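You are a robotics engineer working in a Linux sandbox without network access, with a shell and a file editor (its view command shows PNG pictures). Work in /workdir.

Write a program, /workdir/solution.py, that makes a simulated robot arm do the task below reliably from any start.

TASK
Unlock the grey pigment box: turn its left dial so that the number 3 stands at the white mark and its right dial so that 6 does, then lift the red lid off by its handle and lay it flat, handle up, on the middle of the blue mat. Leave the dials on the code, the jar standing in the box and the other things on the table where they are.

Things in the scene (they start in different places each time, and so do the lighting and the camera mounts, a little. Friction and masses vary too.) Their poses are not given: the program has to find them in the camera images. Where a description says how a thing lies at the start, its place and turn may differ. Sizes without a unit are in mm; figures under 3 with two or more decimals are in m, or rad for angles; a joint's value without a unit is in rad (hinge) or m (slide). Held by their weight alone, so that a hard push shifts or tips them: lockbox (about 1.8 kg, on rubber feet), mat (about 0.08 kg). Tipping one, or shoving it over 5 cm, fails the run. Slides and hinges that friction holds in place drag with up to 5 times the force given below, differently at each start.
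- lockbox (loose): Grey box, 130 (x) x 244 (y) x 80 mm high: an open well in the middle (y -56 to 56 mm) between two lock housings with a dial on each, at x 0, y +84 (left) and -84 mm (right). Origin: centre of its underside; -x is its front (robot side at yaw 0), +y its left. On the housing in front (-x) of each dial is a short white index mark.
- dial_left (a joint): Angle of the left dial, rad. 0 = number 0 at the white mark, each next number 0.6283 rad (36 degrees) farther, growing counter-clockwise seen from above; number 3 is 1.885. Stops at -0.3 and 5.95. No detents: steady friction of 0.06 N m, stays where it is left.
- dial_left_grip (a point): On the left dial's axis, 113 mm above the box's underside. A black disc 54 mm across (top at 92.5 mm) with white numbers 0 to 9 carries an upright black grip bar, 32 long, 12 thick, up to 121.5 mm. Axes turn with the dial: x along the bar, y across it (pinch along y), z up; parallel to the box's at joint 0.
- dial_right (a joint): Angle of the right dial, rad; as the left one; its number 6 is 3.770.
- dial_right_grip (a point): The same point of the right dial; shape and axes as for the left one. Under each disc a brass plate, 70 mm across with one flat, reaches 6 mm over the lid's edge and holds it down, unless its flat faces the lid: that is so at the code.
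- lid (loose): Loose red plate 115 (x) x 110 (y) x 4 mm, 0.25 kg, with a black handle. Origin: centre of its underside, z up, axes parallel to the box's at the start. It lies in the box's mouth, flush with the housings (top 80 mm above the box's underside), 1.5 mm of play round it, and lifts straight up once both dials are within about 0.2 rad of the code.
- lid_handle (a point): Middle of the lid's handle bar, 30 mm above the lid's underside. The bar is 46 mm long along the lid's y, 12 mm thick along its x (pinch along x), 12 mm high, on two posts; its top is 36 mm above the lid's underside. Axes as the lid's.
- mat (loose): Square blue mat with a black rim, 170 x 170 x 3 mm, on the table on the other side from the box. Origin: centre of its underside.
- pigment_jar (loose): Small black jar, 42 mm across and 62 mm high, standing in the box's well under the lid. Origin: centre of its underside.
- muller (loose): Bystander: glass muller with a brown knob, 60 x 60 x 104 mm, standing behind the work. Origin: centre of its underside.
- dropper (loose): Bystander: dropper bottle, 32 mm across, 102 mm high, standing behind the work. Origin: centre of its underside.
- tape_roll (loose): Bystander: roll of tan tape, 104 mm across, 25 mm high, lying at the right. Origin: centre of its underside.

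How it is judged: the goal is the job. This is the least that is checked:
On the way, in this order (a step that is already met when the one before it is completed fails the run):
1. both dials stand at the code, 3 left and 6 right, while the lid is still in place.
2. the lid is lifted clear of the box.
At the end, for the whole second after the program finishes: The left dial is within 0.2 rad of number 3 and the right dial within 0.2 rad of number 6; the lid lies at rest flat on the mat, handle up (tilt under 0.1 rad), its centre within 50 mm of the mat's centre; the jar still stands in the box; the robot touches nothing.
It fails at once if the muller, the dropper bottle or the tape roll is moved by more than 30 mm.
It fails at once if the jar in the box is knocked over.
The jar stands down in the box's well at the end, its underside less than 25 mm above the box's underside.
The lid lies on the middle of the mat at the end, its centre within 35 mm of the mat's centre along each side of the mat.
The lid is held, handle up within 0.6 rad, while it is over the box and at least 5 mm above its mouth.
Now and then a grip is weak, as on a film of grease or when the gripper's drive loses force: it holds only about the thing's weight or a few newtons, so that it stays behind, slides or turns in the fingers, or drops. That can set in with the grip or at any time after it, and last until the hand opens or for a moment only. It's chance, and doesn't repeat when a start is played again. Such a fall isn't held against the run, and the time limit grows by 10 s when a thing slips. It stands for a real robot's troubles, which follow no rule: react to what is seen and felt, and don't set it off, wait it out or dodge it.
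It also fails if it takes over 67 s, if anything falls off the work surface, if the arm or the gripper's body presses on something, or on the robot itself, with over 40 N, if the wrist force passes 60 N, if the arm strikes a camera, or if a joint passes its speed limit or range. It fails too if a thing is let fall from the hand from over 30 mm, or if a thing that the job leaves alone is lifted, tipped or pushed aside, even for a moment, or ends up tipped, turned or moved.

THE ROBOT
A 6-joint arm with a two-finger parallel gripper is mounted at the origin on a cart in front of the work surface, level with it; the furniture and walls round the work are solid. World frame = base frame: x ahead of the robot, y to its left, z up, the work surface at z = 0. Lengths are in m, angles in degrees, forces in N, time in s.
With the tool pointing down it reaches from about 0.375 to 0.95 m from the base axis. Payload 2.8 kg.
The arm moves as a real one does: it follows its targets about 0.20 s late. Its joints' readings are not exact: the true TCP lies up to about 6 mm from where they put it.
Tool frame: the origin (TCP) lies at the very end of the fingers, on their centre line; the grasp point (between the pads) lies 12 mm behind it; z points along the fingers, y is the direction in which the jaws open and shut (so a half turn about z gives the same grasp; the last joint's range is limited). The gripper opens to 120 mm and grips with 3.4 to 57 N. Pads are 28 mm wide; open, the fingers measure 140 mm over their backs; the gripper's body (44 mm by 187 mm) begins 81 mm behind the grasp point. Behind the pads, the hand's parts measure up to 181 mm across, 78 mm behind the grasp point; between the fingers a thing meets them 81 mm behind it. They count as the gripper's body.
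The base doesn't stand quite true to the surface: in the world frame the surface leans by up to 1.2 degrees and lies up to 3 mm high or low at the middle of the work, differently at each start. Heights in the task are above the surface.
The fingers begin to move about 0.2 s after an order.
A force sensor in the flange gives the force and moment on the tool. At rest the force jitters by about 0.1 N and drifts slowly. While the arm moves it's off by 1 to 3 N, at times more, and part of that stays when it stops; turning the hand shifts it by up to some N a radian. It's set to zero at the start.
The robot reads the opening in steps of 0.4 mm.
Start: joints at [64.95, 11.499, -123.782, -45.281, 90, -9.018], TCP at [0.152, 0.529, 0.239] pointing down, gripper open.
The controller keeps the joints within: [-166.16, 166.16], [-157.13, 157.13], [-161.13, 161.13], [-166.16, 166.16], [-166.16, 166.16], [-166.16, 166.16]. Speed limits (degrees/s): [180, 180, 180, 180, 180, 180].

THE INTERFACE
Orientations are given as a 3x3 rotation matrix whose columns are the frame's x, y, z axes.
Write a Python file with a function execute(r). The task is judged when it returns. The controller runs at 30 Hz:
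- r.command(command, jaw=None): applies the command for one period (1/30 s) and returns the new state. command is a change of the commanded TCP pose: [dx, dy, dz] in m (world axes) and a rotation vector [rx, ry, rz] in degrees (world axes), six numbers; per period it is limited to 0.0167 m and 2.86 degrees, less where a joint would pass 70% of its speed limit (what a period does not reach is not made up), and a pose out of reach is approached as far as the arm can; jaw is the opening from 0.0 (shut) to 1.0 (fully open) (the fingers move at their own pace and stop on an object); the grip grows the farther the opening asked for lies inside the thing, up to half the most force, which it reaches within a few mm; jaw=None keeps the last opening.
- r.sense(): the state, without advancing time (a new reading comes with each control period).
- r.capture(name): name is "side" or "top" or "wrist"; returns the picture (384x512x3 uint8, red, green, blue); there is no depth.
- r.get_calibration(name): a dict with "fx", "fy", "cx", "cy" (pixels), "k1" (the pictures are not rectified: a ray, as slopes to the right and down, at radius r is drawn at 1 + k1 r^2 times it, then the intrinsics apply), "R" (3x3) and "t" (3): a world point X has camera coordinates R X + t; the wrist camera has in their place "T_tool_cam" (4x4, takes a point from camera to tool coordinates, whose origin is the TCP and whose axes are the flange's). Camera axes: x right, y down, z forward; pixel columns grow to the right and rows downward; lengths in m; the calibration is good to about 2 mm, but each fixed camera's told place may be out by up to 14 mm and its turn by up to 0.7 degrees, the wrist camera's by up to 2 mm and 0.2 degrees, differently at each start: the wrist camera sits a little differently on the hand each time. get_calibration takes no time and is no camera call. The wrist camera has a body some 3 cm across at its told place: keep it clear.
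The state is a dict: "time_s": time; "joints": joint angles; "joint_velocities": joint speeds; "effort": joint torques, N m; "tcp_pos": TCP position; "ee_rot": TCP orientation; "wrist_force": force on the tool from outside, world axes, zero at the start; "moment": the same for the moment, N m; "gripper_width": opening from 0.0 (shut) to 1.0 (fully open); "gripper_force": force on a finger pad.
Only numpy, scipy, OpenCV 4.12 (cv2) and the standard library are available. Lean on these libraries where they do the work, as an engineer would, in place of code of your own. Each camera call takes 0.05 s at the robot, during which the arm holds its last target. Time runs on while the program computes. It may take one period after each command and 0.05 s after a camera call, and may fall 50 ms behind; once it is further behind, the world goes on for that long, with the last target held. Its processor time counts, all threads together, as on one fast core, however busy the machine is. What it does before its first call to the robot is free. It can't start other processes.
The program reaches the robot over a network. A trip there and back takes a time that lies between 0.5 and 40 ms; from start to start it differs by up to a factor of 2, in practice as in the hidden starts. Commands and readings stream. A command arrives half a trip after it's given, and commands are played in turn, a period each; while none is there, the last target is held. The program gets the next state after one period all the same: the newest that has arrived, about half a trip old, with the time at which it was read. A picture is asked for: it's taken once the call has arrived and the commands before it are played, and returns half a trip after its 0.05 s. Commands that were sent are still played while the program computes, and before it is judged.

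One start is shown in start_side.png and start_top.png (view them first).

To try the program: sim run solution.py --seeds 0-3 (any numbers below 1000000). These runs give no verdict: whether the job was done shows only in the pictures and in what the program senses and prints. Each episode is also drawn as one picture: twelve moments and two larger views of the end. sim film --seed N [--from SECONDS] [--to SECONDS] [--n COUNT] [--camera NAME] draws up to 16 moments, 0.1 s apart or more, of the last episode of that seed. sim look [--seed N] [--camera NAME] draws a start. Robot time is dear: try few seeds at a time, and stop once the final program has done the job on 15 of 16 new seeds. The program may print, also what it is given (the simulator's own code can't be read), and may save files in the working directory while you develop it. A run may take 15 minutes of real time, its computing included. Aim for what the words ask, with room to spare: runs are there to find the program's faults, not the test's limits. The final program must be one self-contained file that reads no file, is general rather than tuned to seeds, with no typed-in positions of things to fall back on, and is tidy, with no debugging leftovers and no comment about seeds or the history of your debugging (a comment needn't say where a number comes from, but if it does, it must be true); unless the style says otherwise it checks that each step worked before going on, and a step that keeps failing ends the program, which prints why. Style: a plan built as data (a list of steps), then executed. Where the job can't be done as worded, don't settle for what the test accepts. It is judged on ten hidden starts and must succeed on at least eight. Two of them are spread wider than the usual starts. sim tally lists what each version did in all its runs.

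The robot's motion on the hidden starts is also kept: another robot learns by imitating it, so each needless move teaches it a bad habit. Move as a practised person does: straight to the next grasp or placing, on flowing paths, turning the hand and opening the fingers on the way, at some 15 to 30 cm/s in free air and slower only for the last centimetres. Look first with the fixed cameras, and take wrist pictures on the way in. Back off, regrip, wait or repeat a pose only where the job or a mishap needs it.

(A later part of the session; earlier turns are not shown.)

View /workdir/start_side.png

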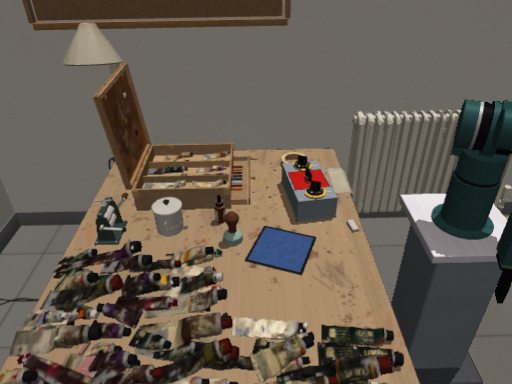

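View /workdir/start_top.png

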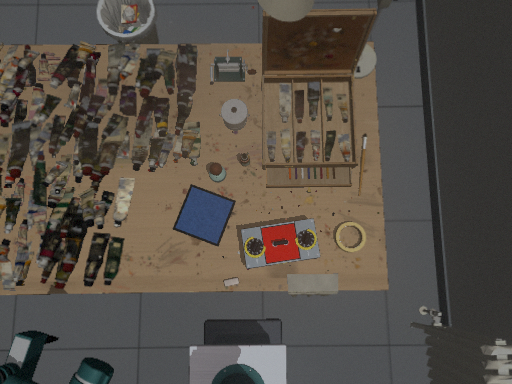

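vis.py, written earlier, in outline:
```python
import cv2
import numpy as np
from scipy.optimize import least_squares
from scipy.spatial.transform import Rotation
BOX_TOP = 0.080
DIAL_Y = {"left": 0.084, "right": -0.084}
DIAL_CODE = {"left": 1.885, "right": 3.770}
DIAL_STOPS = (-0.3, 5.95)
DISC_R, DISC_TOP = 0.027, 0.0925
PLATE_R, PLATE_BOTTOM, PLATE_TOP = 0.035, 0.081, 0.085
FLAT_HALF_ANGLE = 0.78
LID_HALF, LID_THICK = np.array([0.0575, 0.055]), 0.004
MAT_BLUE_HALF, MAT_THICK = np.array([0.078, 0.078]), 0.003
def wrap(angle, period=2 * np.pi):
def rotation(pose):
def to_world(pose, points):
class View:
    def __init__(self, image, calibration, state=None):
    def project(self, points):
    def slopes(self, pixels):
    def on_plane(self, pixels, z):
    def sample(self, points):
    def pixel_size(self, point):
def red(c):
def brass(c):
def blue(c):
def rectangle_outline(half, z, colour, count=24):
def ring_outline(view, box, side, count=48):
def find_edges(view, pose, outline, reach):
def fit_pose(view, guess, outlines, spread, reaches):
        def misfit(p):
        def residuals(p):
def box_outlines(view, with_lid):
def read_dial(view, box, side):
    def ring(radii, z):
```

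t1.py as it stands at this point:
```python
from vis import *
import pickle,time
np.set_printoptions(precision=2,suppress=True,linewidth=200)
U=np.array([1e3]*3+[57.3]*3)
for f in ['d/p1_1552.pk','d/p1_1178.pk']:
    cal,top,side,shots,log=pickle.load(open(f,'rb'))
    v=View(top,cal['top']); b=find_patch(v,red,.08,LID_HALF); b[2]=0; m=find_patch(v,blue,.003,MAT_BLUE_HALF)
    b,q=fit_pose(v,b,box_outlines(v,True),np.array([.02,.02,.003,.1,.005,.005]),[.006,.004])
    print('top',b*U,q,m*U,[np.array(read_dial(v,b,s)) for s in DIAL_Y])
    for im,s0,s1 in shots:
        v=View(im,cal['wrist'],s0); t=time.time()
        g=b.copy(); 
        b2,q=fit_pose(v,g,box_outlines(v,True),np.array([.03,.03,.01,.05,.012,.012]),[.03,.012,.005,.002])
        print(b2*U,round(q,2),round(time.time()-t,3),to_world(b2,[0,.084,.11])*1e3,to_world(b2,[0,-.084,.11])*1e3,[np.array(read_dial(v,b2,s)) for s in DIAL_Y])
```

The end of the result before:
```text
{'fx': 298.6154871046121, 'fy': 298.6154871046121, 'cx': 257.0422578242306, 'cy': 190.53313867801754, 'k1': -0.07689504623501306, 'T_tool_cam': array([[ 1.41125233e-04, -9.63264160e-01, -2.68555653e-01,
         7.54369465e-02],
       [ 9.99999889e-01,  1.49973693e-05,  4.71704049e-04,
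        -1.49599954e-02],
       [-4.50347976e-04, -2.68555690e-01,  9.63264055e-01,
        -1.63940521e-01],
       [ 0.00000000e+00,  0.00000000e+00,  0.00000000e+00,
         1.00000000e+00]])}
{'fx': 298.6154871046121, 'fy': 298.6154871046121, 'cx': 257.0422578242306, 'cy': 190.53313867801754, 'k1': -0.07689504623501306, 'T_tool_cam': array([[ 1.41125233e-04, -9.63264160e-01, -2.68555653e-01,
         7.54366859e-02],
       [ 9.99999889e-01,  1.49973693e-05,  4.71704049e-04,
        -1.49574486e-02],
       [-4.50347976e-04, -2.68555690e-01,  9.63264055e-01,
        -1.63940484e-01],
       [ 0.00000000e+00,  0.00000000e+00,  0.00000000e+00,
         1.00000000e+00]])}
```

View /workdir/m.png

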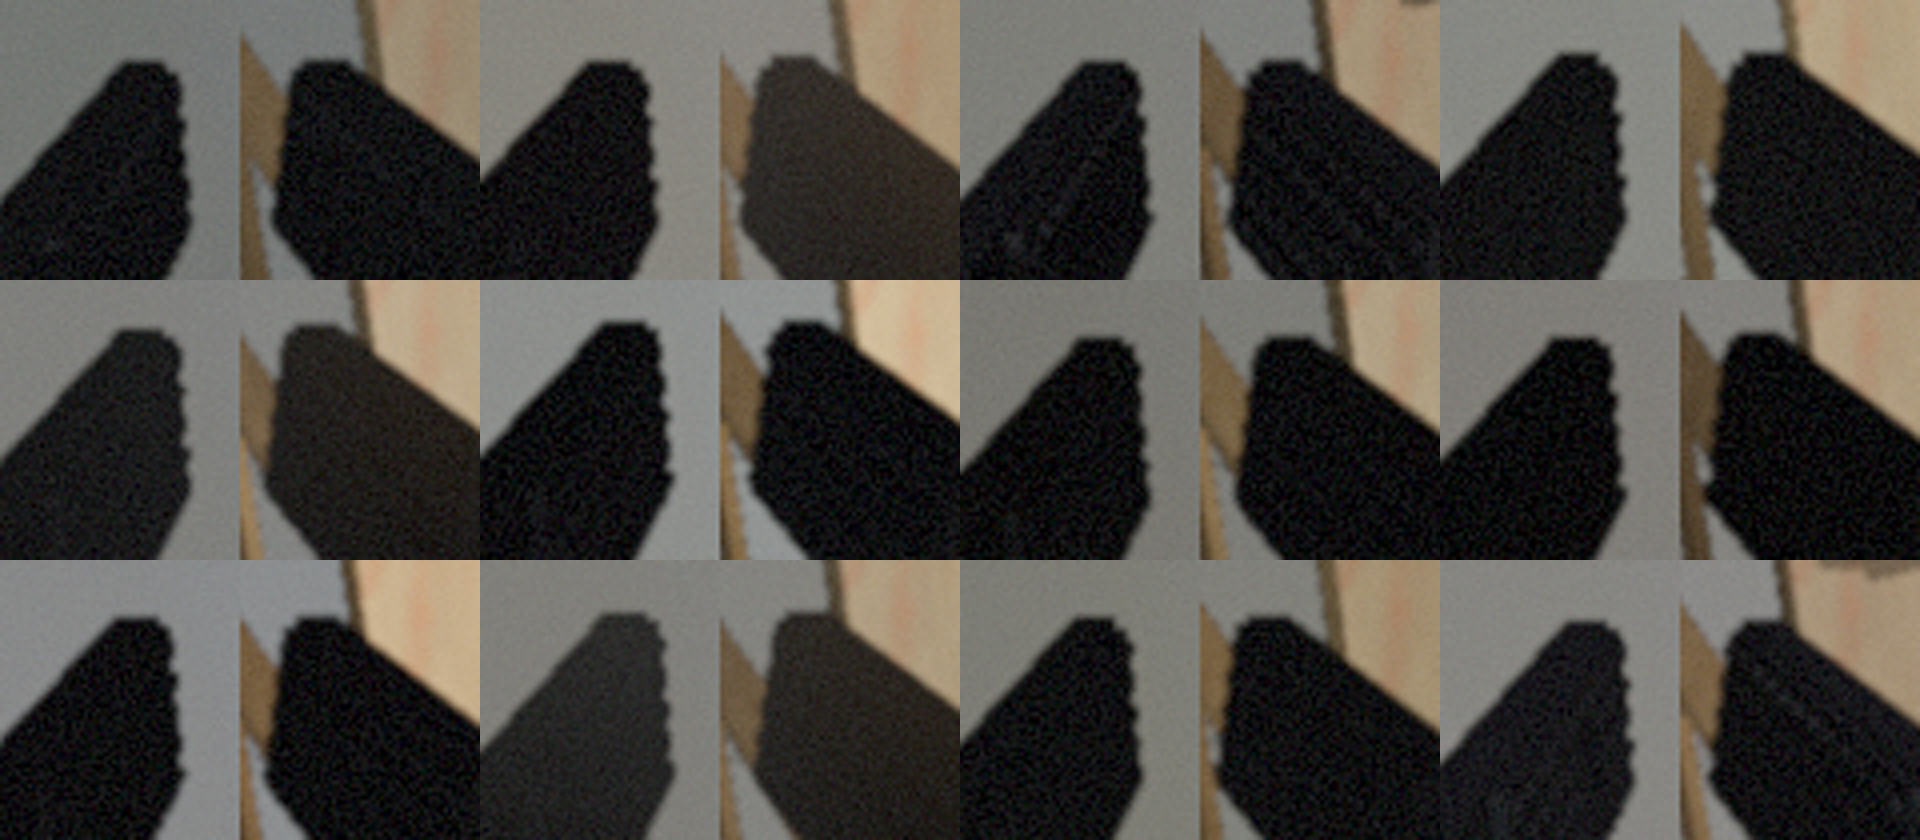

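```bash
cd /workdir; sed -i 's/PLATE_R, PLATE_BOTTOM, PLATE_TOP = .*/PLATE_R, PLATE_BOTTOM, PLATE_TOP = 0.035, 0.0825, 0.087/' vis.py; cat > t3.py <<'E'
from vis import *
import pickle
np.set_printoptions(precision=2,suppress=True,linewidth=200)
cal=pickle.load(open('d/p1_1552.pk','rb'))[0]['wrist']
def black(c):
    return -c.mean(-1), c.max(-1)<65
H=.011
def outl(w):
    P=[];N=[]
    for s in(1,-1):
        for x in np.linspace(-.006,.006,13): P.append([x,s*w/2,0]);N.append([0,-s,0])
        for y in np.linspace(.003,.006,5): P.append([H,s*(w/2+y),0]);N.append([1,0,0])
    return np.array(P),np.array(N,float),black
X=[]
for l in open('looksw.txt'):
    im=cv2.imread(l.split()[-1])[...,::-1]
    v=View(im,cal,dict(ee_rot=np.eye(3),tcp_pos=np.zeros(3)))
    p,q=fit_pose(v,np.zeros(6),lambda p:[outl(.12)],np.array([.01,.01,.01,1e-4,1e-4,1e-4]),[.005,.002])
    X.append(p[:3]*1e3);print(p[:3]*1e3,round(q,2),end=' | ')
print();print(np.mean(X,0),np.std(X,0),np.min(X,0),np.max(X,0))
big=cv2.resize(im[...,::-1],None,fx=4,fy=4,interpolation=cv2.INTER_CUBIC)
for m in v.project(to_world(p,np.vstack([outl(.12)[0],[[-.014,.06,0],[-.014,-.06,0],[-.011,.06,0],[-.011,-.06,0]]]))): cv2.circle(big,tuple(np.round(m*4+1.5).astype(int)),2,(0,255,0),-1)
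cv2.imwrite('m.png',big[800:1200,500:1800])
for f in ['d/p1_1552.pk','d/p1_1178.pk']:
  for im,s,_ in pickle.load(open(f,'rb'))[3][:5]:
    v=View(im,cal,dict(ee_rot=np.eye(3),tcp_pos=np.zeros(3)))
    p,q=fit_pose(v,np.zeros(6),lambda p:[outl(.12*s['gripper_width'])],np.array([.01,.01,.01,1e-4,1e-4,1e-4]),[.005,.002]);print(p[:3]*1e3,q)
E
python3 t3.py
```

View /workdir/m.png

```text
[ 2.83  0.43 -5.56] 0.94 | [ 3.01 -1.47 -5.15] 0.97 | [ 2.42  0.34 -4.61] 0.97 | [ 4.03 -0.06 -5.78] 0.97 | [ 4.12 -0.04 -3.23] 1.0 | [ 5.35  0.48 -4.38] 0.94 | [ 3.7   0.6  -6.38] 1.0 | [ 3.49 -0.64 -5.49] 0.97 | [ 3.24 -0.62 -5.38] 0.97 | [ 4.    0.9  -5.15] 1.0 | [ 2.7  -1.29 -3.94] 1.0 | [ 2.35  0.71 -4.21] 0.97 | [ 4.11 -0.25 -6.19] 0.97 | [ 3.81  1.12 -5.62] 0.97 | [ 2.9   0.34 -4.79] 0.94 | [ 4.18 -1.82 -5.78] 0.97 | [ 2.87 -0.34 -5.49] 0.97 | [ 4.88 -0.31 -6.25] 1.0 | [ 2.59  0.24 -5.98] 0.97 | [ 3.28 -0.98 -4.75] 0.94 | [ 4.13  0.05 -5.67] 0.94 | [ 4.58  0.11 -5.78] 0.94 | [ 3.23  0.21 -4.58] 0.97 | [ 3.26  0.14 -6.58] 0.97 | [ 5.2  -1.52 -4.22] 1.0 | [ 2.92 -1.33 -5.04] 0.94 | [ 2.05 -0.58 -5.36] 0.97 | [ 3.98  1.23 -4.18] 1.0 | [ 4.65 -0.82 -4.27] 1.0 | [ 2.87  0.11 -5.95] 0.97 | [ 2.68 -0.06 -3.94] 1.0 | [ 4.63  1.49 -5.15] 0.97 | [ 3.96 -0.33 -5.82] 1.0 | [ 5.3   0.01 -4.49] 0.97 | [ 2.59 -0.77 -5.39] 0.97 | [ 2.6   0.27 -3.57] 1.0 | [ 3.88  0.77 -4.01] 0.92 | [ 3.1  -0.55 -3.69] 1.0 | [ 2.78  0.35 -5.23] 1.0 | [ 4.19  0.84 -4.82] 1.0 | 
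[ 3.56 -0.08 -5.05] [0.87 0.77 0.83] [ 2.05 -1.82 -6.58] [ 5.35  1.49 -3.23]
[ 3.3   0.58 -6.58] 0.8888888888888888
[ 3.37  0.48 -7.04] 0.9166666666666666
[ 3.29  0.52 -7.  ] 0.8055555555555556
[ 2.8   0.65 -5.83] 1.0
[0.52 0.04 0.17] 0.5
[ 3.51 -1.38 -6.24] 0.8888888888888888
[ 3.68 -1.3  -6.46] 0.9444444444444444
[ 1.06 -1.62  0.28] 0.5
[ 3.71 -1.51 -6.75] 0.6944444444444444
[ 2.85 -1.14 -4.42] 0.8055555555555556
```

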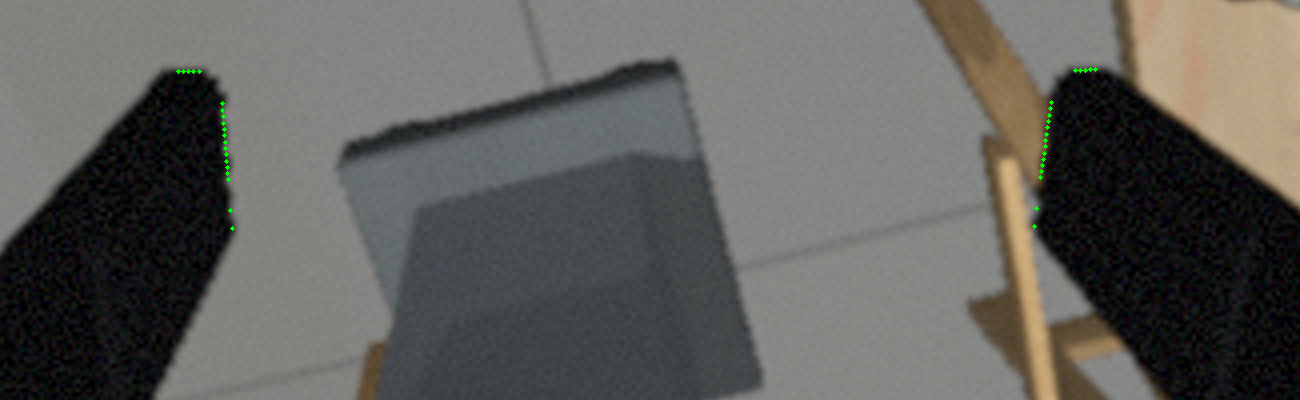

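```bash
cd /workdir; cat > solution.py <<'E'
"""Unlock the pigment box (left dial to 3, right dial to 6) and lay its lid on the mat.

The top camera gives a first layout; wrist pictures taken on the way in refine it by fitting
known outlines to colour edges. The arm's path is a sum of overlapping smooth strokes, so a
correction blends into the motion under way. The job itself is the list PLAN at the end.

Units are m, rad, s and N. A pose is [x, y, z, yaw, tilt about world x, tilt about world y].
"""
from dataclasses import dataclass
from typing import Callable

import cv2
import numpy as np
from scipy.optimize import least_squares

cv2.setNumThreads(1)

# The things, each in its own frame.
BOX_TOP = 0.080
DIAL_Y = {"left": 0.084, "right": -0.084}
DIAL_CODE = {"left": 1.885, "right": 3.770}
DIAL_LOW_STOP = -0.3
DIAL_GRIP_Z, DIAL_BAR_TOP = 0.113, 0.1215
DISC_R, DISC_TOP = 0.027, 0.0925
PLATE_R, PLATE_BOTTOM, PLATE_TOP = 0.035, 0.0825, 0.087
FLAT_HALF_ANGLE = 0.78
LID_HALF, LID_THICK = np.array([0.0575, 0.055]), 0.004
HANDLE_Z = 0.030
BAR_THICK = 0.012
MAT_BLUE_HALF, MAT_THICK = np.array([0.078, 0.078]), 0.003

# The robot.
RATE, LAG = 30, 0.2
HOME = np.array([0.152, 0.529, 0.239, np.radians(64.95 + 9.018), 0, 0])  # the controller's first target
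POINT_DOWN = np.diag([1.0, -1.0, -1.0])
FULL_OPENING, PAD_DEPTH = 0.120, 0.012
FINGERTIP_X, FINGERTIP_Z = 0.0155, -0.005  # the corner of a fingertip that the wrist camera sees
WRIST_RANGE, SHOULDER_OFFSET = np.radians(158), 0.08
PICTURE_AGE = 0.04

# The motion.
SPEED, TURN_RATE, RAMP = 0.29, np.radians(75), 0.5
TOUCH_SPEED = 0.018
OPENING = 0.046
HOVER, LOOKOUT_Z = 0.05, 0.26
BUMP_FORCE, TOUCH_FORCE = 15.0, 4.0

# What counts as done.
DIAL_TOLERANCE, PLACE_TOLERANCE, FLAT_TOLERANCE = 0.08, 0.020, 0.08
MAX_TRIES = 4

# How far a pose may lie from its guess, and the search reaches that go with it.
FROM_TOP = np.array([0.02, 0.02, 0.002, 0.1, 0.003, 0.003]), (0.006, 0.004)
ROUGH = np.array([0.02, 0.02, 0.01, 0.05, 0.01, 0.01]), (0.010, 0.005, 0.002)
CLOSE = np.array([0.01, 0.01, 0.005, 0.02, 0.003, 0.003]), (0.008, 0.004, 0.002)
LOOSE = np.array([0.02, 0.02, 0.02, 0.2, 0.2, 0.2]), (0.015, 0.006, 0.002)


class StepFailed(Exception):
    pass


# ------------------------------------------------------------------ poses

def wrap(angle, period=2 * np.pi):
    return (angle + period / 2) % period - period / 2


def rotation(pose):
    c, s = np.cos(pose[3]), np.sin(pose[3])
    tilt = cv2.Rodrigues(np.array([pose[4], pose[5], 0.0]))[0]
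    return tilt @ np.array([[c, -s, 0], [s, c, 0], [0, 0, 1]])


def make_pose(position, matrix):
    tilt = np.cross([0, 0, 1], matrix[:, 2])
    tilt *= np.arccos(np.clip(matrix[2, 2], -1, 1)) / max(np.linalg.norm(tilt), 1e-9)
    level = cv2.Rodrigues(-tilt)[0] @ matrix
    return np.array([*position, np.arctan2(level[1, 0], level[0, 0]), tilt[0], tilt[1]])


def to_world(pose, points):
    return np.asarray(points, float) @ rotation(pose).T + pose[:3]


def raised(pose, height):
    """The pose moved along its own upward axis."""
    return np.r_[to_world(pose, [0, 0, height]), pose[3:]]


def tilt_of(pose):
    return np.hypot(pose[4], pose[5])


# ------------------------------------------------------------------ seeing

class View:
    """A picture and the camera that took it; R and eye are the camera's turn and place."""

    def __init__(self, image, calibration, R, eye):
        self.image, self.R, self.eye = image.astype(np.float32), R, eye
        self.focal = np.array([calibration["fx"], calibration["fy"]])
        self.centre = np.array([calibration["cx"], calibration["cy"]])
        self.k1 = calibration["k1"]

    def project(self, points):
        p = (points - self.eye) @ self.R.T
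        slope = p[..., :2] / np.maximum(p[..., 2:], 1e-3)
        r2 = np.minimum((slope ** 2).sum(-1, keepdims=True), 3.0)
        return slope * (1 + self.k1 * r2) * self.focal + self.centre

    def slopes(self, pixels):
        drawn = (np.reshape(pixels, (-1, 1, 2)) - self.centre) / self.focal
        return cv2.undistortPoints(drawn, np.eye(3), np.array([self.k1, 0, 0, 0]))[:, 0]

    def on_plane(self, pixels, z):
        slopes = self.slopes(pixels)
        rays = np.c_[slopes, np.ones(len(slopes))] @ self.R
        return self.eye + rays * (z - self.eye[2]) / rays[:, 2:]

    def sample(self, points):
        """The colours at a grid of world points, black outside the picture."""
        return cv2.remap(self.image, self.project(points).astype(np.float32), None, cv2.INTER_LINEAR)

    def pixel_size(self, point):
        return np.linalg.norm(point - self.eye) / self.focal[0]


# A colour gives a strength, linear in the light so that a blurred edge stays in place,
# and a yes or no that holds in light and shadow alike.
def red(c):
    r, g, b = c[..., 0], c[..., 1], c[..., 2]
    return r - 1.37 * g + 0.4 * b, (r > 2.0 * g + 8) & (r > 2.0 * b + 8)


def brass(c):
    r, g, b = c[..., 0], c[..., 1], c[..., 2]
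    return g - b, (g > 1.55 * b + 6) & (g > 0.55 * r)


def blue(c):
    r, g, b = c[..., 0], c[..., 1], c[..., 2]
    return b - r, (b > 1.4 * r + 6) & (b > 1.15 * g)


def black(c):
    return -c.mean(-1), c.max(-1) < 70


# An outline is (points, outward normals, the colour inside), in the frame of its thing.
def rectangle_outline(half, z, colour, count=24):
    along = np.linspace(-0.92, 0.92, count)
    points, normals = [], []
    for nx, ny in ((1, 0), (-1, 0), (0, 1), (0, -1)):
        points.append(np.c_[(nx + along * ny) * half[0], (ny + along * nx) * half[1], np.full(count, z)])
        normals.append(np.tile([nx, ny, 0.0], (count, 1)))
    return np.vstack(points), np.vstack(normals), colour


def ring_outline(view, box, side, count=48):
    """Both edges of a dial's brass ring. On the side facing the camera, a cylinder ends at its foot."""
    a = np.arange(count) * 2 * np.pi / count
    out = np.c_[np.cos(a), np.sin(a), np.zeros(count)]
    axis = np.array([0, DIAL_Y[side], 0])
    facing = out @ ((view.eye - box[:3]) @ rotation(box) - axis)
    outer, inner = axis + PLATE_R * out, axis + DISC_R * out
    outer[:, 2] = np.where(facing > PLATE_R, PLATE_BOTTOM, PLATE_TOP)
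    inner[:, 2] = np.where(facing > DISC_R, PLATE_TOP, DISC_TOP)
    return np.vstack([outer, inner]), np.vstack([out, -out]), brass


def fingertip_outline(opening):
    rows = []
    for s in (1, -1):
        rows += [[x, s * opening / 2, FINGERTIP_Z, 0, -s, 0] for x in np.linspace(-0.002, 0.010, 13)]
        rows += [[FINGERTIP_X, s * (opening / 2 + y), FINGERTIP_Z, 1, 0, 0] for y in np.linspace(0.003, 0.006, 5)]
    return np.array(rows)[:, :3], np.array(rows)[:, 3:], black


def find_edges(view, pose, outline, reach):
    """Search along each normal for where the colour ends. Returns points, their pixels and the edge's normals."""
    points, normals, colour = outline
    step = 0.5 * view.pixel_size(to_world(pose, points.mean(0)))
    n = int(reach / step) + 5
    offsets = np.arange(-n, n + 1) * step
    strength, inside = colour(view.sample(to_world(pose, points[:, None] + offsets[:, None] * normals[:, None])))
    fall = strength[:, 3:-5] - strength[:, 5:-3]
    ends = inside[:, 1:-7] & ~inside[:, 8:]
    best = np.argmax((fall * ends)[:, 1:-1], axis=1) + 1
    rows = np.arange(len(points))
    before, peak, after = (fall[rows, best + k] for k in (-1, 0, 1))
    shift = offsets[best + 4] + 0.5 * step * (before - after) / np.minimum(before - 2 * peak + after, -1e-3)
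    edge = points + np.clip(shift, offsets[0], offsets[-1])[:, None] * normals
    pixels = view.project(to_world(pose, edge))
    along = view.project(to_world(pose, edge + 0.001 * np.cross([0, 0, 1], normals))) - pixels
    across = along[:, ::-1] * [1, -1] / np.maximum(np.linalg.norm(along, axis=1, keepdims=True), 1e-9)
    found = ends[rows, best] & (peak > 6) & (peak >= before) & (peak >= after)
    found &= np.all((pixels > 3) & (pixels < np.array(view.image.shape[1::-1]) - 4), axis=1)
    return points[found], pixels[found], across[found]


def fit_pose(view, guess, outlines, search):
    """Fit outlines to the picture. Returns the pose and the share of the outlines that matches."""
    spread, reaches = search
    pose = guess

    def misfit(p):
        return ((view.project(to_world(p, points)) - pixels) * across).sum(1)

    def residuals(p):
        e = misfit(p) / scale
        return np.r_[np.sign(e) * np.sqrt(np.log1p(e ** 2)), (p - guess) / spread]

    for reach in reaches:
        points, pixels, across = map(np.vstack, zip(*(find_edges(view, pose, o, reach) for o in outlines)))
        if len(points) < 15:
            return guess, 0.0
        scale = max(0.5, 0.25 * reach / view.pixel_size(to_world(pose, points.mean(0))))
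        pose = least_squares(residuals, pose, method="lm", x_scale=[1, 1, 1, 10, 10, 10], ftol=1e-3, max_nfev=40).x
    return pose, np.sum(np.abs(misfit(pose)) < 1.0) / sum(len(o[0]) for o in outlines)


def fit_box(view, guess, search, with_lid=True):
    outlines = [ring_outline(view, guess, side) for side in DIAL_Y]
    return fit_pose(view, guess, outlines + [rectangle_outline(LID_HALF, BOX_TOP, red)] * with_lid, search)


def fit_lid(view, guess, search):
    return fit_pose(view, guess, [rectangle_outline(LID_HALF, LID_THICK, red)], search)


def fit_mat(view, guess, search):
    return fit_pose(view, guess, [rectangle_outline(MAT_BLUE_HALF, MAT_THICK, blue)], search)


def patches(view, colour):
    mask = cv2.morphologyEx(colour(view.image)[1].astype(np.uint8), cv2.MORPH_OPEN, np.ones((3, 3), np.uint8))
    contours = cv2.findContours(mask, cv2.RETR_EXTERNAL, cv2.CHAIN_APPROX_SIMPLE)[0]
    return [c for c in contours if cv2.contourArea(c) > 200]


def find_square(view, colour, half, z):
    """Pose on the table of the patch most like a square of this size at height z, or None."""
    best, least = None, 0.6
    for contour in patches(view, colour):
        outline = view.on_plane(contour, z)[:, :2].astype(np.float32)
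        centre, size, angle = cv2.minAreaRect(outline)
        error = np.abs(np.array(size) / half.sum() - 1).sum() + 1 - cv2.contourArea(outline) / np.prod(size)
        if error < least:
            best, least = np.array([*centre, 0, wrap(np.radians(angle), np.pi / 2), 0, 0]), error
    return best


def slide_onto_box(view, guess, cell=0.002, reach=24):
    """Shift the guess to where lid and rings best cover the red and brass of the picture."""
    x, y = np.mgrid[-36 - reach:37 + reach, -64 - reach:65 + reach] * cell
    colours = view.sample(to_world(guess, np.dstack([x, y, np.full(x.shape, BOX_TOP + 0.003)])))
    seen = np.dstack([red(colours)[1], brass(colours)[1]])
    lid = (np.abs(x) < LID_HALF[0]) & (np.abs(y) < LID_HALF[1])
    radius = np.hypot(x, np.abs(y) - DIAL_Y["left"])
    model = np.dstack([lid, 3 * ((radius > DISC_R) & (radius < PLATE_R))])[reach:-reach, reach:-reach]
    score = cv2.matchTemplate(seen.astype(np.float32), model.astype(np.float32), cv2.TM_CCORR)
    shift = (np.array(cv2.minMaxLoc(score)[3][::-1]) - reach) * cell
    return np.r_[to_world(guess, [*shift, 0]), guess[3:]]


def read_dial(view, box, side):
    """The dial's angle, or None if it can't be told: the ten numbers give it within a tenth of a turn,
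    and the flat of the brass plate says which tenth."""
    a = np.arange(180) * 2 * np.pi / 180

    def ring(radii, z):
        x, y = np.outer(radii, np.cos(a)), np.outer(radii, np.sin(a)) + DIAL_Y[side]
        return view.sample(to_world(box, np.dstack([x, y, np.full(x.shape, z)])))

    numbers = np.log(ring(np.linspace(0.018, 0.025, 8), DISC_TOP).min(2) + 30).mean(0)
    angles = (np.angle(np.sum(numbers * np.exp(10j * a))) + 2 * np.pi * np.arange(10)) / 10
    rim = ring([0.031, 0.032, 0.033], PLATE_TOP)
    plate = brass(rim)[1].any(0)
    bare = ~plate & ~black(rim)[1].all(0)
    flats = angles - DIAL_CODE[side] - np.sign(DIAL_Y[side]) * np.pi / 2
    in_flat = np.abs(wrap(flats[:, None] - a)) < FLAT_HALF_ANGLE - 0.1
    scores = np.where(in_flat, 1, -1) @ (bare.astype(int) - plate)
    second, first = np.argsort(scores)[-2:]
    if scores[first] < 40 or scores[first] - scores[second] < 12:
        return None
    return DIAL_LOW_STOP + (angles[first] - DIAL_LOW_STOP) % (2 * np.pi)


def handle_share(view, lid):
    """How much of the handle's place is dark, less how much of the place across it is."""
    along = np.linspace(-0.02, 0.02, 21)
    bars = np.array([[[0, s, HANDLE_Z] for s in along], [[s, 0, HANDLE_Z] for s in along]])
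    colours = view.sample(to_world(lid, bars))
    dark = (~red(colours)[1] & (colours.max(-1) < 110)).mean(1)
    return dark[0] - dark[1]


def find_loose_lid(view):
    """The pose of the lid lying anyhow with its handle showing, or None."""
    contours = patches(view, red)
    if not contours:
        return None
    hull = cv2.convexHull(max(contours, key=cv2.contourArea), clockwise=True)
    if len(hull) < 4:
        return None
    corners = view.slopes(cv2.approxPolyN(hull.astype(np.float32), 4))
    if cv2.contourArea(corners.astype(np.float32), oriented=True) > 0:
        corners = corners[::-1]
    model = np.c_[np.array([[1, 1], [-1, 1], [-1, -1], [1, -1]]) * LID_HALF, np.zeros(4)]
    best, most = None, 0.0
    for turn in (0, 1):
        _, turns, places, _ = cv2.solvePnPGeneric(model, np.roll(corners, turn, 0), np.eye(3), None,
                                                  flags=cv2.SOLVEPNP_IPPE)
        for rvec, place in zip(turns, places):
            face = make_pose(view.eye + place.ravel() @ view.R, view.R.T @ cv2.Rodrigues(rvec)[0])
            if not np.all(np.isfinite(face)):
                continue
            lid, share = fit_lid(view, raised(face, -LID_THICK), LOOSE)
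            handle = handle_share(view, lid)
            if share > 0.5 and handle > 0.2 and share + handle > most:
                best, most = lid, share + handle
    return best


# ------------------------------------------------------------------ moving

def progress(t, duration, ramp):
    """Share of a stroke done at time t: it gathers speed smoothly, cruises and slows down smoothly."""
    def covered(u):
        u = max(u, 0.0)
        return u - ramp / 2 if u > ramp else u / 2 - ramp / (2 * np.pi) * np.sin(np.pi * u / ramp)

    return (covered(t) - covered(t - duration + ramp)) / (duration - ramp)


class Arm:
    """Plays a sum of strokes. The hand's pose is that of a frame at the TCP with z up along the fingers."""

    def __init__(self, robot):
        self.robot = robot
        self.wrist = robot.get_calibration("wrist")
        self.mount = np.array(self.wrist["T_tool_cam"])
        self.state = robot.sense()
        self.pose, self.goal = HOME.copy(), HOME.copy()
        self.strokes, self.clock = [], 0.0
        self.opening = FULL_OPENING

    @property
    def width(self):
        return self.state["gripper_width"] * FULL_OPENING

    @property
    def force(self):
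        return np.array(self.state["wrist_force"])

    @property
    def actual(self):
        pose = make_pose(self.state["tcp_pos"], self.state["ee_rot"] @ POINT_DOWN)
        pose[3] = self.pose[3] + wrap(pose[3] - self.pose[3])
        return pose

    def duration(self, goal, speed=SPEED):
        delta = goal - self.goal
        cruise = max(np.linalg.norm(delta[:3]) / speed, np.linalg.norm(delta[3:]) / TURN_RATE)
        return cruise + min(RAMP, max(0.25, 1.2 * np.sqrt(cruise * RAMP)))

    def stroke(self, goal, start=None, duration=None, ramp=RAMP):
        """Add a stroke from the present goal to a new one. Returns the time at which it ends."""
        start = self.clock if start is None else max(start, self.clock)
        duration = duration or self.duration(goal)
        self.strokes.append((goal - self.goal, start, duration, min(ramp, duration / 2)))
        self.goal = np.array(goal)
        return start + duration

    def correct(self, change):
        """Bend the motion under way so that it ends this much farther on."""
        return self.stroke(self.goal + change)

    def travel(self, hover, height):
        """Rise to the height if lower, and cross to the hover pose. Returns the time of arrival."""
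        start = max([self.clock] + [s + d / 2 for _, s, d, _ in self.strokes])
        if self.goal[2] < height - 0.002:
            start = (start + self.stroke(np.r_[self.goal[:2], height, self.goal[3:]], start)) / 2
        return self.stroke(np.r_[hover[:2], max(hover[2], height), hover[3:]], start)

    def halt(self, pose=None):
        """Drop all strokes and come to rest, at the last target unless a pose is given."""
        self.strokes, self.goal = [], self.pose.copy()
        if pose is not None:
            self.stroke(pose, duration=0.1)

    def tick(self):
        self.clock += 1 / RATE
        self.strokes = [s for s in self.strokes if self.clock < s[1] + s[2]]
        pose = self.goal - sum(delta * (1 - progress(self.clock - start, duration, ramp))
                               for delta, start, duration, ramp in self.strokes)
        move = pose[:3] - self.pose[:3]
        turn = np.degrees(cv2.Rodrigues(rotation(pose) @ rotation(self.pose).T)[0].ravel())
        share = 1 / max(1.0, np.linalg.norm(move) / 0.016, np.linalg.norm(turn) / 2.8)
        self.state = self.robot.command(np.r_[move, turn] * share, self.opening / FULL_OPENING)
        self.pose = self.pose + (pose - self.pose) * share

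    def run(self, until, watch=None):
        """Play up to a time on the arm's clock; watch is called each period and may raise StepFailed."""
        while self.clock < until - 1e-6:
            self.tick()
            if watch:
                watch()

    def finish(self, watch=None, early=0.0):
        """Play all strokes and let the arm catch up."""
        self.run(max([self.clock - LAG] + [s + d for _, s, d, _ in self.strokes]) + LAG - early, watch)

    def bump_watch(self):
        free = self.force

        def watch():
            if np.linalg.norm(self.force - free) > BUMP_FORCE:
                self.halt(raised(self.actual, 0.003))
                raise StepFailed("the hand ran into something")
        return watch

    def holds_bar(self):
        return abs(self.width - BAR_THICK) < 0.003

    def grip(self):
        self.opening = 0.0
        self.run(self.clock + LAG)
        for _ in range(RATE):
            before = self.width
            self.tick()
            if self.state["gripper_force"] > 15 and before - self.width < 0.0005:
                break
        if not self.holds_bar():
            raise StepFailed(f"the fingers closed to {1000 * self.width:.0f} mm, not on the bar")

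    def release(self, opening=OPENING):
        self.opening = opening
        for _ in range(RATE):
            if self.width > BAR_THICK + 0.004:
                break
            self.tick()

    def top_view(self):
        calibration = self.robot.get_calibration("top")
        R = np.array(calibration["R"])
        return View(self.robot.capture("top"), calibration, R, -R.T @ calibration["t"])

    def wrist_view(self):
        """A wrist picture, with the hand's pose interpolated to the moment it was taken."""
        time, before = self.state["time_s"], self.actual
        image = self.robot.capture("wrist")
        self.state = self.robot.sense()
        back = min(1.0, PICTURE_AGE / max(self.state["time_s"] - time, 1e-3))
        hand = self.actual + (before - self.actual) * back
        tool = rotation(hand) @ POINT_DOWN
        view = View(image, self.wrist, (tool @ self.mount[:3, :3]).T, hand[:3] + tool @ self.mount[:3, 3])
        return view, hand

    def calibrate_mount(self):
        """Shift the wrist camera's place so that the fingertips appear where they are."""
        view = View(self.robot.capture("wrist"), self.wrist, self.mount[:3, :3].T, self.mount[:3, 3])
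        search = np.array([0.005] * 3 + [1e-4] * 3), (0.004, 0.002)
        shift, share = fit_pose(view, np.zeros(6), [fingertip_outline(self.width)], search)
        if share > 0.7 and np.linalg.norm(shift[:3]) < 0.004:
            self.mount[:3, 3] -= shift[:3]


def wrist_joint(position, yaw):
    """About where the last joint stands with the hand pointing down at this place and yaw."""
    return np.arctan2(position[1], position[0]) - SHOULDER_OFFSET / np.hypot(*position[:2]) - yaw


def choose_yaw(position, bar_yaw, present, turn=0.0):
    """Of the hand's yaws along a bar, the one that allows most of the turn, and then is handiest."""
    def cost(yaw):
        first, last = wrist_joint(position, yaw), wrist_joint(position, yaw + turn)
        beyond = 10 * max(abs(first) - WRIST_RANGE, 0) + max(abs(last) - WRIST_RANGE, 0)
        return 100 * beyond + abs(yaw - present) + 0.7 * abs(first + last) / 2

    return min(wrap(bar_yaw, np.pi) + np.pi * np.arange(-2, 3), key=cost)


# ------------------------------------------------------------------ the steps

class Job:
    """The arm and what is known of the scene."""

    def __init__(self, robot):
        self.arm = Arm(robot)
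        self.box = self.mat = None
        self.box_from_top = self.mat_from_top = None
        self.seen_closely = False
        self.dials = {}
        self.lid = None  # its pose once it has been gripped; until then it lies in the box
        self.lid_in_hand = None
        self.lid_lost = False

    def look_at_box(self, side=None):
        """Update the box, the mat beside it and one dial from a wrist picture. Returns what was read of the dial."""
        view, _ = self.arm.wrist_view()
        if self.seen_closely:
            box, share = fit_box(view, self.box, CLOSE, with_lid=self.lid is None)
        else:
            box, share = fit_box(view, slide_onto_box(view, self.box), ROUGH)
        if share < 0.15:
            return None
        self.box, self.seen_closely = box, True
        self.mat = self.mat_from_top.copy()
        self.mat[:2] += box[:2] - self.box_from_top[:2]
        self.mat[2] = box[2] - (self.mat[:2] - box[:2]) @ rotation(box)[:2, 2]
        angle = read_dial(view, box, side) if side else None
        if angle is not None:
            self.dials[side] = angle
        return angle

    def clear_height(self):
        return self.box[2] + DIAL_BAR_TOP + 0.03

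    def reach(self, grasp, look):
        """Bring the open hand to grasp(), which look() refines twice on the way in."""
        arm = self.arm
        arm.opening = OPENING
        target, watch = grasp(), arm.bump_watch()
        offset = (arm.goal[:3] - target[:3]) @ rotation(target)
        if np.hypot(*offset[:2]) < 0.008:
            looks = [arm.stroke(target) - 0.3]
        else:
            arrival = arm.travel(raised(target, HOVER), self.clear_height())
            end = arm.stroke(target, arrival - 0.25, arm.duration(target, speed=0.18) + 0.1)
            looks = [arrival - 0.3, max(arrival + LAG, end - 0.4)]
        for moment in looks:
            arm.run(moment, watch)
            look()
            if not self.seen_closely:
                arm.halt()
                raise StepFailed("the wrist camera does not find the box")
            arm.correct(grasp() - arm.goal)
        arm.finish(watch, early=LAG)


def survey(job):
    view = job.arm.top_view()
    lid = find_square(view, red, LID_HALF, BOX_TOP)
    mat = find_square(view, blue, MAT_BLUE_HALF, MAT_THICK)
    if lid is None or mat is None:
        raise StepFailed(f"the top camera does not find the {'lid' if lid is None else 'mat'}")
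    # The lid is almost square, so the dials decide the box's turn; its front is the side nearer the robot.
    guesses = [np.r_[lid[:3], wrap(lid[3] + turn, np.pi), 0, 0] for turn in (0, np.pi / 2)]
    box, share = max((fit_box(view, guess, FROM_TOP) for guess in guesses), key=lambda fit: fit[1])
    job.dials = {side: read_dial(view, box, side) for side in DIAL_Y}
    if share < 0.4 or None in job.dials.values():
        raise StepFailed("the top camera does not make out the dials")
    job.box = job.box_from_top = np.r_[box[:2], 0, box[3], 0, 0]
    job.mat = job.mat_from_top = mat
    job.arm.calibrate_mount()


def grip_dial(job, side):
    arm = job.arm

    def grasp():
        point = to_world(job.box, [0, DIAL_Y[side], DIAL_GRIP_Z - PAD_DEPTH])
        yaw = choose_yaw(point, job.box[3] + job.dials[side], arm.goal[3], DIAL_CODE[side] - job.dials[side])
        return np.r_[point, yaw, 0, 0]

    arm.release()
    job.reach(grasp, lambda: job.look_at_box(side))
    arm.grip()


def turn_dial(job, side):
    arm = job.arm
    bump = arm.bump_watch()

    def watch():
        bump()
        if not arm.holds_bar():
            arm.halt()
            raise StepFailed("the bar forced the fingers open")

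    joint = np.radians(arm.state["joints"][5])
    turn = np.clip(DIAL_CODE[side] - job.dials[side], joint - WRIST_RANGE, joint + WRIST_RANGE)
    start = arm.actual[3]
    try:
        arm.correct(np.array([0, 0, 0, turn, 0, 0]))
        arm.finish(watch)
    finally:
        job.dials[side] += arm.actual[3] - start
    job.look_at_box(side)
    if abs(job.dials[side] - DIAL_CODE[side]) > DIAL_TOLERANCE:
        raise StepFailed(f"it stands {job.dials[side] - DIAL_CODE[side]:+.2f} rad from the code")
    arm.release()


def search_for_lid(job):
    """Find the lid after it was lost: where it was last known if it is still there, else from above."""
    arm = job.arm
    arm.release(FULL_OPENING if arm.pose[2] > job.clear_height() else OPENING)
    arm.run(arm.clock + 0.3)
    view, _ = arm.wrist_view()
    lid, share = fit_lid(view, job.lid, LOOSE)
    if share > 0.55 and handle_share(view, lid) > 0.2:
        return lid
    spot = arm.pose[:2]
    for _ in range(3):
        arm.travel(np.r_[spot, LOOKOUT_Z, arm.goal[3], 0, 0], LOOKOUT_Z - 0.05)
        arm.finish(early=0.5)
        arm.opening = FULL_OPENING
        arm.finish(early=-0.1)
        view, _ = arm.wrist_view()
        lid = find_loose_lid(view)
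        if lid is not None:
            return lid
        contours = patches(view, red)
        if contours:
            spot = view.on_plane(max(contours, key=cv2.contourArea).mean(0), BOX_TOP / 2)[0, :2]
    raise StepFailed("the lid is not to be seen with its handle up")


def lid_is_placed(job):
    return np.linalg.norm(job.lid[:2] - job.mat[:2]) < PLACE_TOLERANCE and tilt_of(job.lid) < FLAT_TOLERANCE


def grip_lid(job):
    arm = job.arm
    if job.lid_lost:
        job.lid, job.lid_lost = search_for_lid(job), False
        if lid_is_placed(job):
            return

    def lid():
        return raised(job.box, BOX_TOP - LID_THICK) if job.lid is None else job.lid

    def grasp():
        point = to_world(lid(), [0, 0, HANDLE_Z - PAD_DEPTH])
        tilt = lid()[4:] * (tilt_of(lid()) > 0.05)
        return np.r_[point, choose_yaw(point, lid()[3] + np.pi / 2, arm.goal[3]), tilt]

    def look():
        if job.lid is None:
            job.look_at_box()
        else:
            seen, share = fit_lid(arm.wrist_view()[0], job.lid, CLOSE)
            job.lid = seen if share > 0.35 else job.lid

    if tilt_of(lid()) > 1.0:
        raise StepFailed("the lid stands too steeply to be gripped")
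    try:
        job.reach(grasp, look)
        arm.grip()
    finally:
        job.lid, job.lid_lost = lid(), True
    job.lid_in_hand = in_hand(arm.actual, job.lid)


def in_hand(hand, lid):
    return make_pose((lid[:3] - hand[:3]) @ rotation(hand), rotation(hand).T @ rotation(lid))


def lay_lid(job):
    arm = job.arm
    if not job.lid_lost:
        return
    bump = arm.bump_watch()

    def watch():
        bump()
        if not arm.holds_bar():
            arm.halt()
            raise StepFailed("the lid slipped from the fingers")

    def held_lid(hand):
        return make_pose(to_world(hand, job.lid_in_hand[:3]), rotation(hand) @ rotation(job.lid_in_hand))

    def hand_at_mat(height):
        """The hand's pose that holds the lid level and square this high over the middle of the mat."""
        lid = np.r_[job.mat[:2], job.mat[2] + MAT_THICK + height, lid_yaw, 0, 0]
        turn = rotation(lid) @ rotation(job.lid_in_hand).T
        hand = make_pose(lid[:3] - turn @ job.lid_in_hand[:3], turn)
        hand[3] = arm.goal[3] + wrap(hand[3] - arm.goal[3])
        return hand

    turns = wrap(job.mat[3] - job.lid[3], np.pi / 2) + np.array([0, -np.pi / 2, np.pi / 2])
    lid_yaw = job.lid[3] + next(t for t in turns if abs(wrist_joint(job.mat, arm.goal[3] + t)) < WRIST_RANGE)
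    height = job.clear_height() + 0.008 + LID_HALF[0] * np.sin(tilt_of(job.lid))
    arrival = arm.travel(hand_at_mat(HOVER), height)

    arm.run(arrival - 0.45, watch)
    view, hand = arm.wrist_view()
    seen, share = fit_lid(view, held_lid(hand), LOOSE)
    if share > 0.3:
        job.lid_in_hand = in_hand(hand, seen)

    # The last few millimetres are felt for, as the table's height is known only roughly.
    near, beyond = hand_at_mat(0.008), hand_at_mat(-0.015)
    slow = arm.stroke(near, arrival - 0.35) - 0.15
    end = arm.stroke(beyond, slow - 0.1, np.linalg.norm(beyond[:3] - near[:3]) / TOUCH_SPEED, ramp=0.15)
    arm.run(slow, watch)
    lifts = [arm.force[2]]
    while arm.force[2] - np.median(lifts[-10:]) < TOUCH_FORCE:
        if arm.clock > end + LAG:
            raise StepFailed("the lid does not touch the mat")
        lifts.append(arm.force[2])
        arm.run(arm.clock + 1 / RATE, watch)
    arm.halt(np.r_[arm.pose[:2], arm.actual[2], arm.pose[3:]])
    job.lid = held_lid(arm.actual)
    arm.release()


def withdraw(job):
    """Lift the hand away, and check the lid on the mat on the way."""
    arm = job.arm
    if arm.goal[2] < job.lid[2] + 0.1:
        arm.stroke(np.r_[arm.goal[:2], job.lid[2] + 0.12, arm.goal[3:]])
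    arm.finish()
    view, _ = arm.wrist_view()
    job.lid_lost = True
    lid, share = fit_lid(view, job.lid, LOOSE)
    if share < 0.4:
        raise StepFailed("the lid is not where it was put")
    mat, share = fit_mat(view, job.mat, ROUGH)
    job.lid, job.mat = lid, mat if share > 0.3 else job.mat
    if not lid_is_placed(job):
        raise StepFailed("the lid is not flat on the middle of the mat")
    job.lid_lost = False


# ------------------------------------------------------------------ the plan

@dataclass(frozen=True)
class Step:
    name: str
    action: Callable
    args: tuple = ()
    back: int = 0  # how many steps to go back for another try


PLAN = [
    Step("find the box and the mat", survey),
    Step("grip the left dial", grip_dial, ("left",)),
    Step("turn the left dial to 3", turn_dial, ("left",), back=1),
    Step("grip the right dial", grip_dial, ("right",)),
    Step("turn the right dial to 6", turn_dial, ("right",), back=1),
    Step("grip the lid", grip_lid),
    Step("lay the lid on the mat", lay_lid, back=1),
    Step("withdraw and check", withdraw, back=2),
]


def execute(r):
    job = Job(r)
    failures = [0] * len(PLAN)
    index = 0
    while index < len(PLAN):
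        step = PLAN[index]
        try:
            step.action(job, *step.args)
            index += 1
        except StepFailed as reason:
            failures[index] += 1
            print(f"{step.name}: {reason}")
            if failures[index] == MAX_TRIES:
                print(f"Giving up: '{step.name}' failed {MAX_TRIES} times.")
                return
            index -= step.back
    print("Done: the dials are on the code and the lid lies on the mat.")
E
cat > devtail.py <<'E'

# ---- development recorder
import pickle as _pk, os as _os, time as _time
_execute = execute
_LOG = dict(ticks=[], pics=[], notes=[])
class _Rec:
    def __init__(s, r): s.r = r; s.n=0
    def sense(s): return s.r.sense()
    def get_calibration(s, n): return s.r.get_calibration(n)
    def command(s, c, jaw=None):
        jaw = _HOOK(s, jaw)
        st = s.r.command(c, jaw); _LOG['ticks'].append((np.array(c), jaw, st, _JOB[0].arm.pose.copy())); return st
    def capture(s, n):
        a = s.r.sense(); im = s.r.capture(n); _LOG['pics'].append((n, im, a, s.r.sense())); return im
def _HOOK(s, jaw): return jaw
_JOB=[None]
_init=Job.__init__
def _i(s,r): _JOB[0]=s; _init(s,r)
Job.__init__=_i
def _now(): return _JOB[0].arm.state['time_s']
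_U=np.array([1e3]*3+[57.3]*3)
def _note(*a): _LOG['notes'].append(f'{_now():6.2f} '+' '.join(np.array2string(x,precision=1,suppress_small=True) if isinstance(x,np.ndarray) else str(x) for x in a))
def _wrapfit(name):
    f=globals()[name]
    def g(*a,**k):
        p,q=f(*a,**k); _note('  ',name,'pic',len(_LOG['pics'])-1,p*_U,round(q,2)); return p,q
    globals()[name]=g
for _n in ('fit_box','fit_lid','fit_mat'): _wrapfit(_n)
_rd=read_dial
def read_dial(v,b,s):
    a=_rd(v,b,s); _note('   dial',s,a if a is None else round(a,3), to_world(b,[0,DIAL_Y[s],.11])*1e3); return a
def _ws(st):
    def g(job,*a):
        _note(st.name); _STEP[0]=(st.name,len(_LOG['ticks'])); return st.action(job,*a)
    return Step(st.name,g,st.args,st.back)
_STEP=[None]
PLAN=[_ws(s) for s in PLAN]
def execute(r):
    try:
        _execute(_Rec(r))
    finally:
        j=_JOB[0]
        im=r.capture('top'); _LOG['pics'].append(('top',im,r.sense(),r.sense()))
        _LOG['cal']={n:r.get_calibration(n) for n in ('top','wrist','side')}; _LOG['mount']=j.arm.mount
        _LOG['job']={k:v for k,v in j.__dict__.items() if k!='arm'}
        _note('end')
        f=f'd/r_{int(_time.time()*10)%10**7}_{int(abs(j.box_from_top[1])*1e4)}.pk'; _pk.dump(_LOG,open(f,'wb')); print(f)
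        if VERBOSE: print('\n'.join(_LOG['notes']))
        print('dials',{k:round(v-DIAL_CODE[k],3) for k,v in j.dials.items()},'lid-mat',None if j.lid is None else np.round((j.lid-j.mat)*_U,1))
VERBOSE=True
E
cat solution.py devtail.py > dev.py
cat > t4.py <<'E'
from solution import *
import pickle
cal=pickle.load(open('d/p1_1552.pk','rb'))[0]
for f in ['d/p1_1552.pk','d/p1_1178.pk']:
    c,_,_,shots,_=pickle.load(open(f,'rb')); print(c['top']['t'],[(round(a['time_s'],3),round(b['time_s'],3)) for _,a,b in shots])
fs=[f'pics/look_{i}.png' for i in range(1,7)]+[l.split()[-1] for l in open('looks.txt')]
for f in fs:
    c=cal['top'];v=View(cv2.imread(f)[...,::-1],c,c['R'],-c['R'].T@c['t'])
    lid=find_square(v,red,LID_HALF,BOX_TOP);mat=find_square(v,blue,MAT_BLUE_HALF,MAT_THICK)
    fits=[fit_box(v,np.r_[lid[:3],wrap(lid[3]+t,np.pi),0,0],FROM_TOP) for t in (0,np.pi/2)]
    b=fits[0][0]; m,q=fit_mat(v,mat,FROM_TOP)
    print(np.round(b[:4],3),np.round([x[1] for x in fits],2),[None if (a:=read_dial(v,b,s)) is None else round(float(a),2) for s in DIAL_Y],np.round(mat[:4],3),np.round(m-mat,4)[:4],round(q,2),round(np.linalg.norm(mat[:2]-b[:2]),3))
E
python3 t4.py
```

```text
[-0.06128622  0.66170818  1.48995688] [(3.617, 3.683), (5.383, 5.45), (6.95, 7.017), (9.117, 9.183), (12.283, 12.35), (14.35, 14.408)]
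[-0.05617388  0.62096686  1.50089685] [(3.617, 3.675), (5.375, 5.433), (6.933, 7.0), (9.1, 9.167), (12.267, 12.325), (14.325, 14.383)]
[ 0.594  0.155  0.002 -0.252] [0.79 0.16] [3.04, 2.93] [ 0.517 -0.118  0.    -0.045] [ 0.     -0.     -0.0005  0.0023] 1.0 0.284
[ 0.532 -0.116  0.001  0.239] [0.82 0.16] [2.59, 3.18] [ 0.669  0.201  0.    -0.275] [ 0.0002 -0.0009  0.0021 -0.0003] 1.0 0.346
[ 0.557  0.136 -0.006 -0.178] [0.78 0.23] [2.56, 2.46] [ 0.563 -0.206  0.    -0.591] [ 0.0003  0.     -0.004   0.0021] 0.99 0.342
[ 0.57  -0.111 -0.005  0.051] [0.81 0.24] [2.46, 2.98] [0.587 0.189 0.    0.046] [ 0.0006  0.0001 -0.0031 -0.0042] 1.0 0.3
[ 0.5    0.194  0.002 -0.173] [0.8  0.15] [2.78, 2.78] [ 0.529 -0.217  0.    -0.518] [ 0.0003  0.0002 -0.0004  0.0013] 1.0 0.413
[ 0.573 -0.222 -0.008 -0.092] [0.78 0.23] [3.22, 2.37] [ 0.625  0.2    0.    -0.201] [ 0.0013  0.0004 -0.0038  0.0027] 0.99 0.425
[ 0.595 -0.072 -0.006 -0.004] [0.79 0.23] [2.84, 2.73] [ 0.525  0.219  0.    -0.295] [ 0.001   0.0003 -0.0033  0.0041] 1.0 0.299
[ 0.493 -0.152  0.001 -0.124] [0.8  0.15] [3.02, 2.81] [0.572 0.267 0.    0.27 ] [-0.0002 -0.001   0.0043  0.0032] 0.97 0.426
[ 0.535  0.177 -0.003 -0.043] [0.79 0.24] [2.58, 2.58] [ 0.45  -0.139  0.     0.161] [ 0.0002 -0.     -0.0027 -0.0046] 0.88 0.327
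[ 0.533 -0.215 -0.007  0.125] [0.78 0.22] [3.25, 2.45] [0.473 0.208 0.    0.168] [ 0.0006  0.001  -0.0034  0.0022] 0.99 0.426
[ 0.518  0.089 -0.007 -0.153] [0.8  0.23] [2.75, 2.94] [ 0.486 -0.186  0.     0.186] [ 0.0002 -0.0005 -0.0045  0.0026] 0.95 0.277
[ 0.437 -0.141  0.002 -0.231] [0.8  0.16] [3.19, 3.0] [ 0.584  0.257  0.    -0.221] [-0.     -0.0009  0.0006 -0.0049] 0.99 0.424
[ 0.662  0.21  -0.007  0.097] [0.81 0.25] [2.52, 3.12] [ 0.54  -0.153  0.     0.106] [ 0.0003  0.0002 -0.0047 -0.0021] 1.0 0.382
[ 0.508 -0.075  0.001 -0.104] [0.78 0.15] [3.27, 2.47] [0.488 0.219 0.    0.115] [ 0.0007  0.0003 -0.0014  0.0036] 1.0 0.294
[ 0.525 -0.133  0.001  0.202] [0.81 0.17] [2.59, 2.38] [0.466 0.239 0.    0.412] [ 0.0004 -0.0006  0.0018  0.0034] 0.97 0.377
[ 0.582  0.203  0.001 -0.223] [0.79 0.16] [2.67, 3.05] [ 0.522 -0.096  0.     0.335] [0.0004 0.0008 0.     0.002 ] 1.0 0.305
[ 0.584 -0.222 -0.008 -0.076] [0.8  0.23] [3.04, 2.86] [0.597 0.196 0.    0.289] [ 0.0006  0.0002 -0.0037 -0.0028] 1.0 0.418
[ 0.576  0.098  0.004 -0.05 ] [0.81 0.24] [2.77, 3.09] [ 0.482 -0.246  0.    -0.24 ] [ 0.0002 -0.0002  0.0002  0.0013] 0.84 0.356
[ 0.504 -0.183 -0.008 -0.203] [0.8  0.23] [2.98, 2.83] [ 0.577  0.111  0.    -0.326] [ 0.0005  0.0005 -0.0046 -0.0003] 1.0 0.303
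[ 0.506 -0.222 -0.008 -0.204] [0.8  0.23] [2.77, 2.92] [0.522 0.22  0.    0.039] [ 0.0009  0.0015 -0.0045  0.0169] 1.0 0.443
[ 0.579 -0.121 -0.005  0.028] [0.77 0.19] [3.28, 2.45] [0.527 0.121 0.    0.334] [ 0.0002 -0.     -0.0019  0.0002] 0.99 0.247
[ 0.562  0.171 -0.006 -0.234] [0.78 0.24] [2.83, 2.53] [ 0.58  -0.083  0.    -0.208] [ 0.0007 -0.0002 -0.0042 -0.001 ] 1.0 0.254
[ 0.567 -0.035 -0.008  0.06 ] [0.79 0.23] [3.15, 2.84] [0.475 0.2   0.    0.38 ] [ 0.0004  0.0006 -0.0022 -0.0013] 0.91 0.252
[ 0.559  0.252 -0.002 -0.224] [0.8  0.24] [3.01, 3.01] [ 0.612 -0.038  0.    -0.101] [ 0.0009  0.0004 -0.0035 -0.002 ] 1.0 0.295
[ 0.504 -0.059 -0.001  0.   ] [0.8  0.23] [2.86, 2.75] [ 0.493  0.199  0.    -0.005] [-0.     -0.0004 -0.0002 -0.0032] 1.0 0.258
[ 0.584  0.04  -0.004 -0.089] [0.8  0.23] [2.72, 2.72] [ 0.587 -0.205  0.    -0.178] [ 0.0007 -0.0003 -0.0044 -0.0027] 1.0 0.245
[ 0.563  0.206 -0.005  0.106] [0.78 0.23] [2.99, 2.57] [ 0.55  -0.194  0.    -0.535] [ 0.0006 -0.     -0.0039 -0.0007] 1.0 0.4
[ 0.574 -0.162 -0.008 -0.112] [0.78 0.24] [3.29, 2.37] [ 0.606  0.137  0.    -0.005] [ 0.0007 -0.0003 -0.0039  0.0021] 1.0 0.301
[ 0.637  0.121  0.001 -0.214] [0.79 0.17] [3.29, 3.21] [ 0.516 -0.172  0.     0.428] [ 0.0002  0.0006 -0.0002  0.0001] 1.0 0.317
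[ 0.488  0.089 -0.005 -0.122] [0.79 0.24] [2.67, 2.59] [ 0.507 -0.131  0.    -0.097] [ 0.0006  0.0002 -0.0032  0.0027] 1.0 0.222
```

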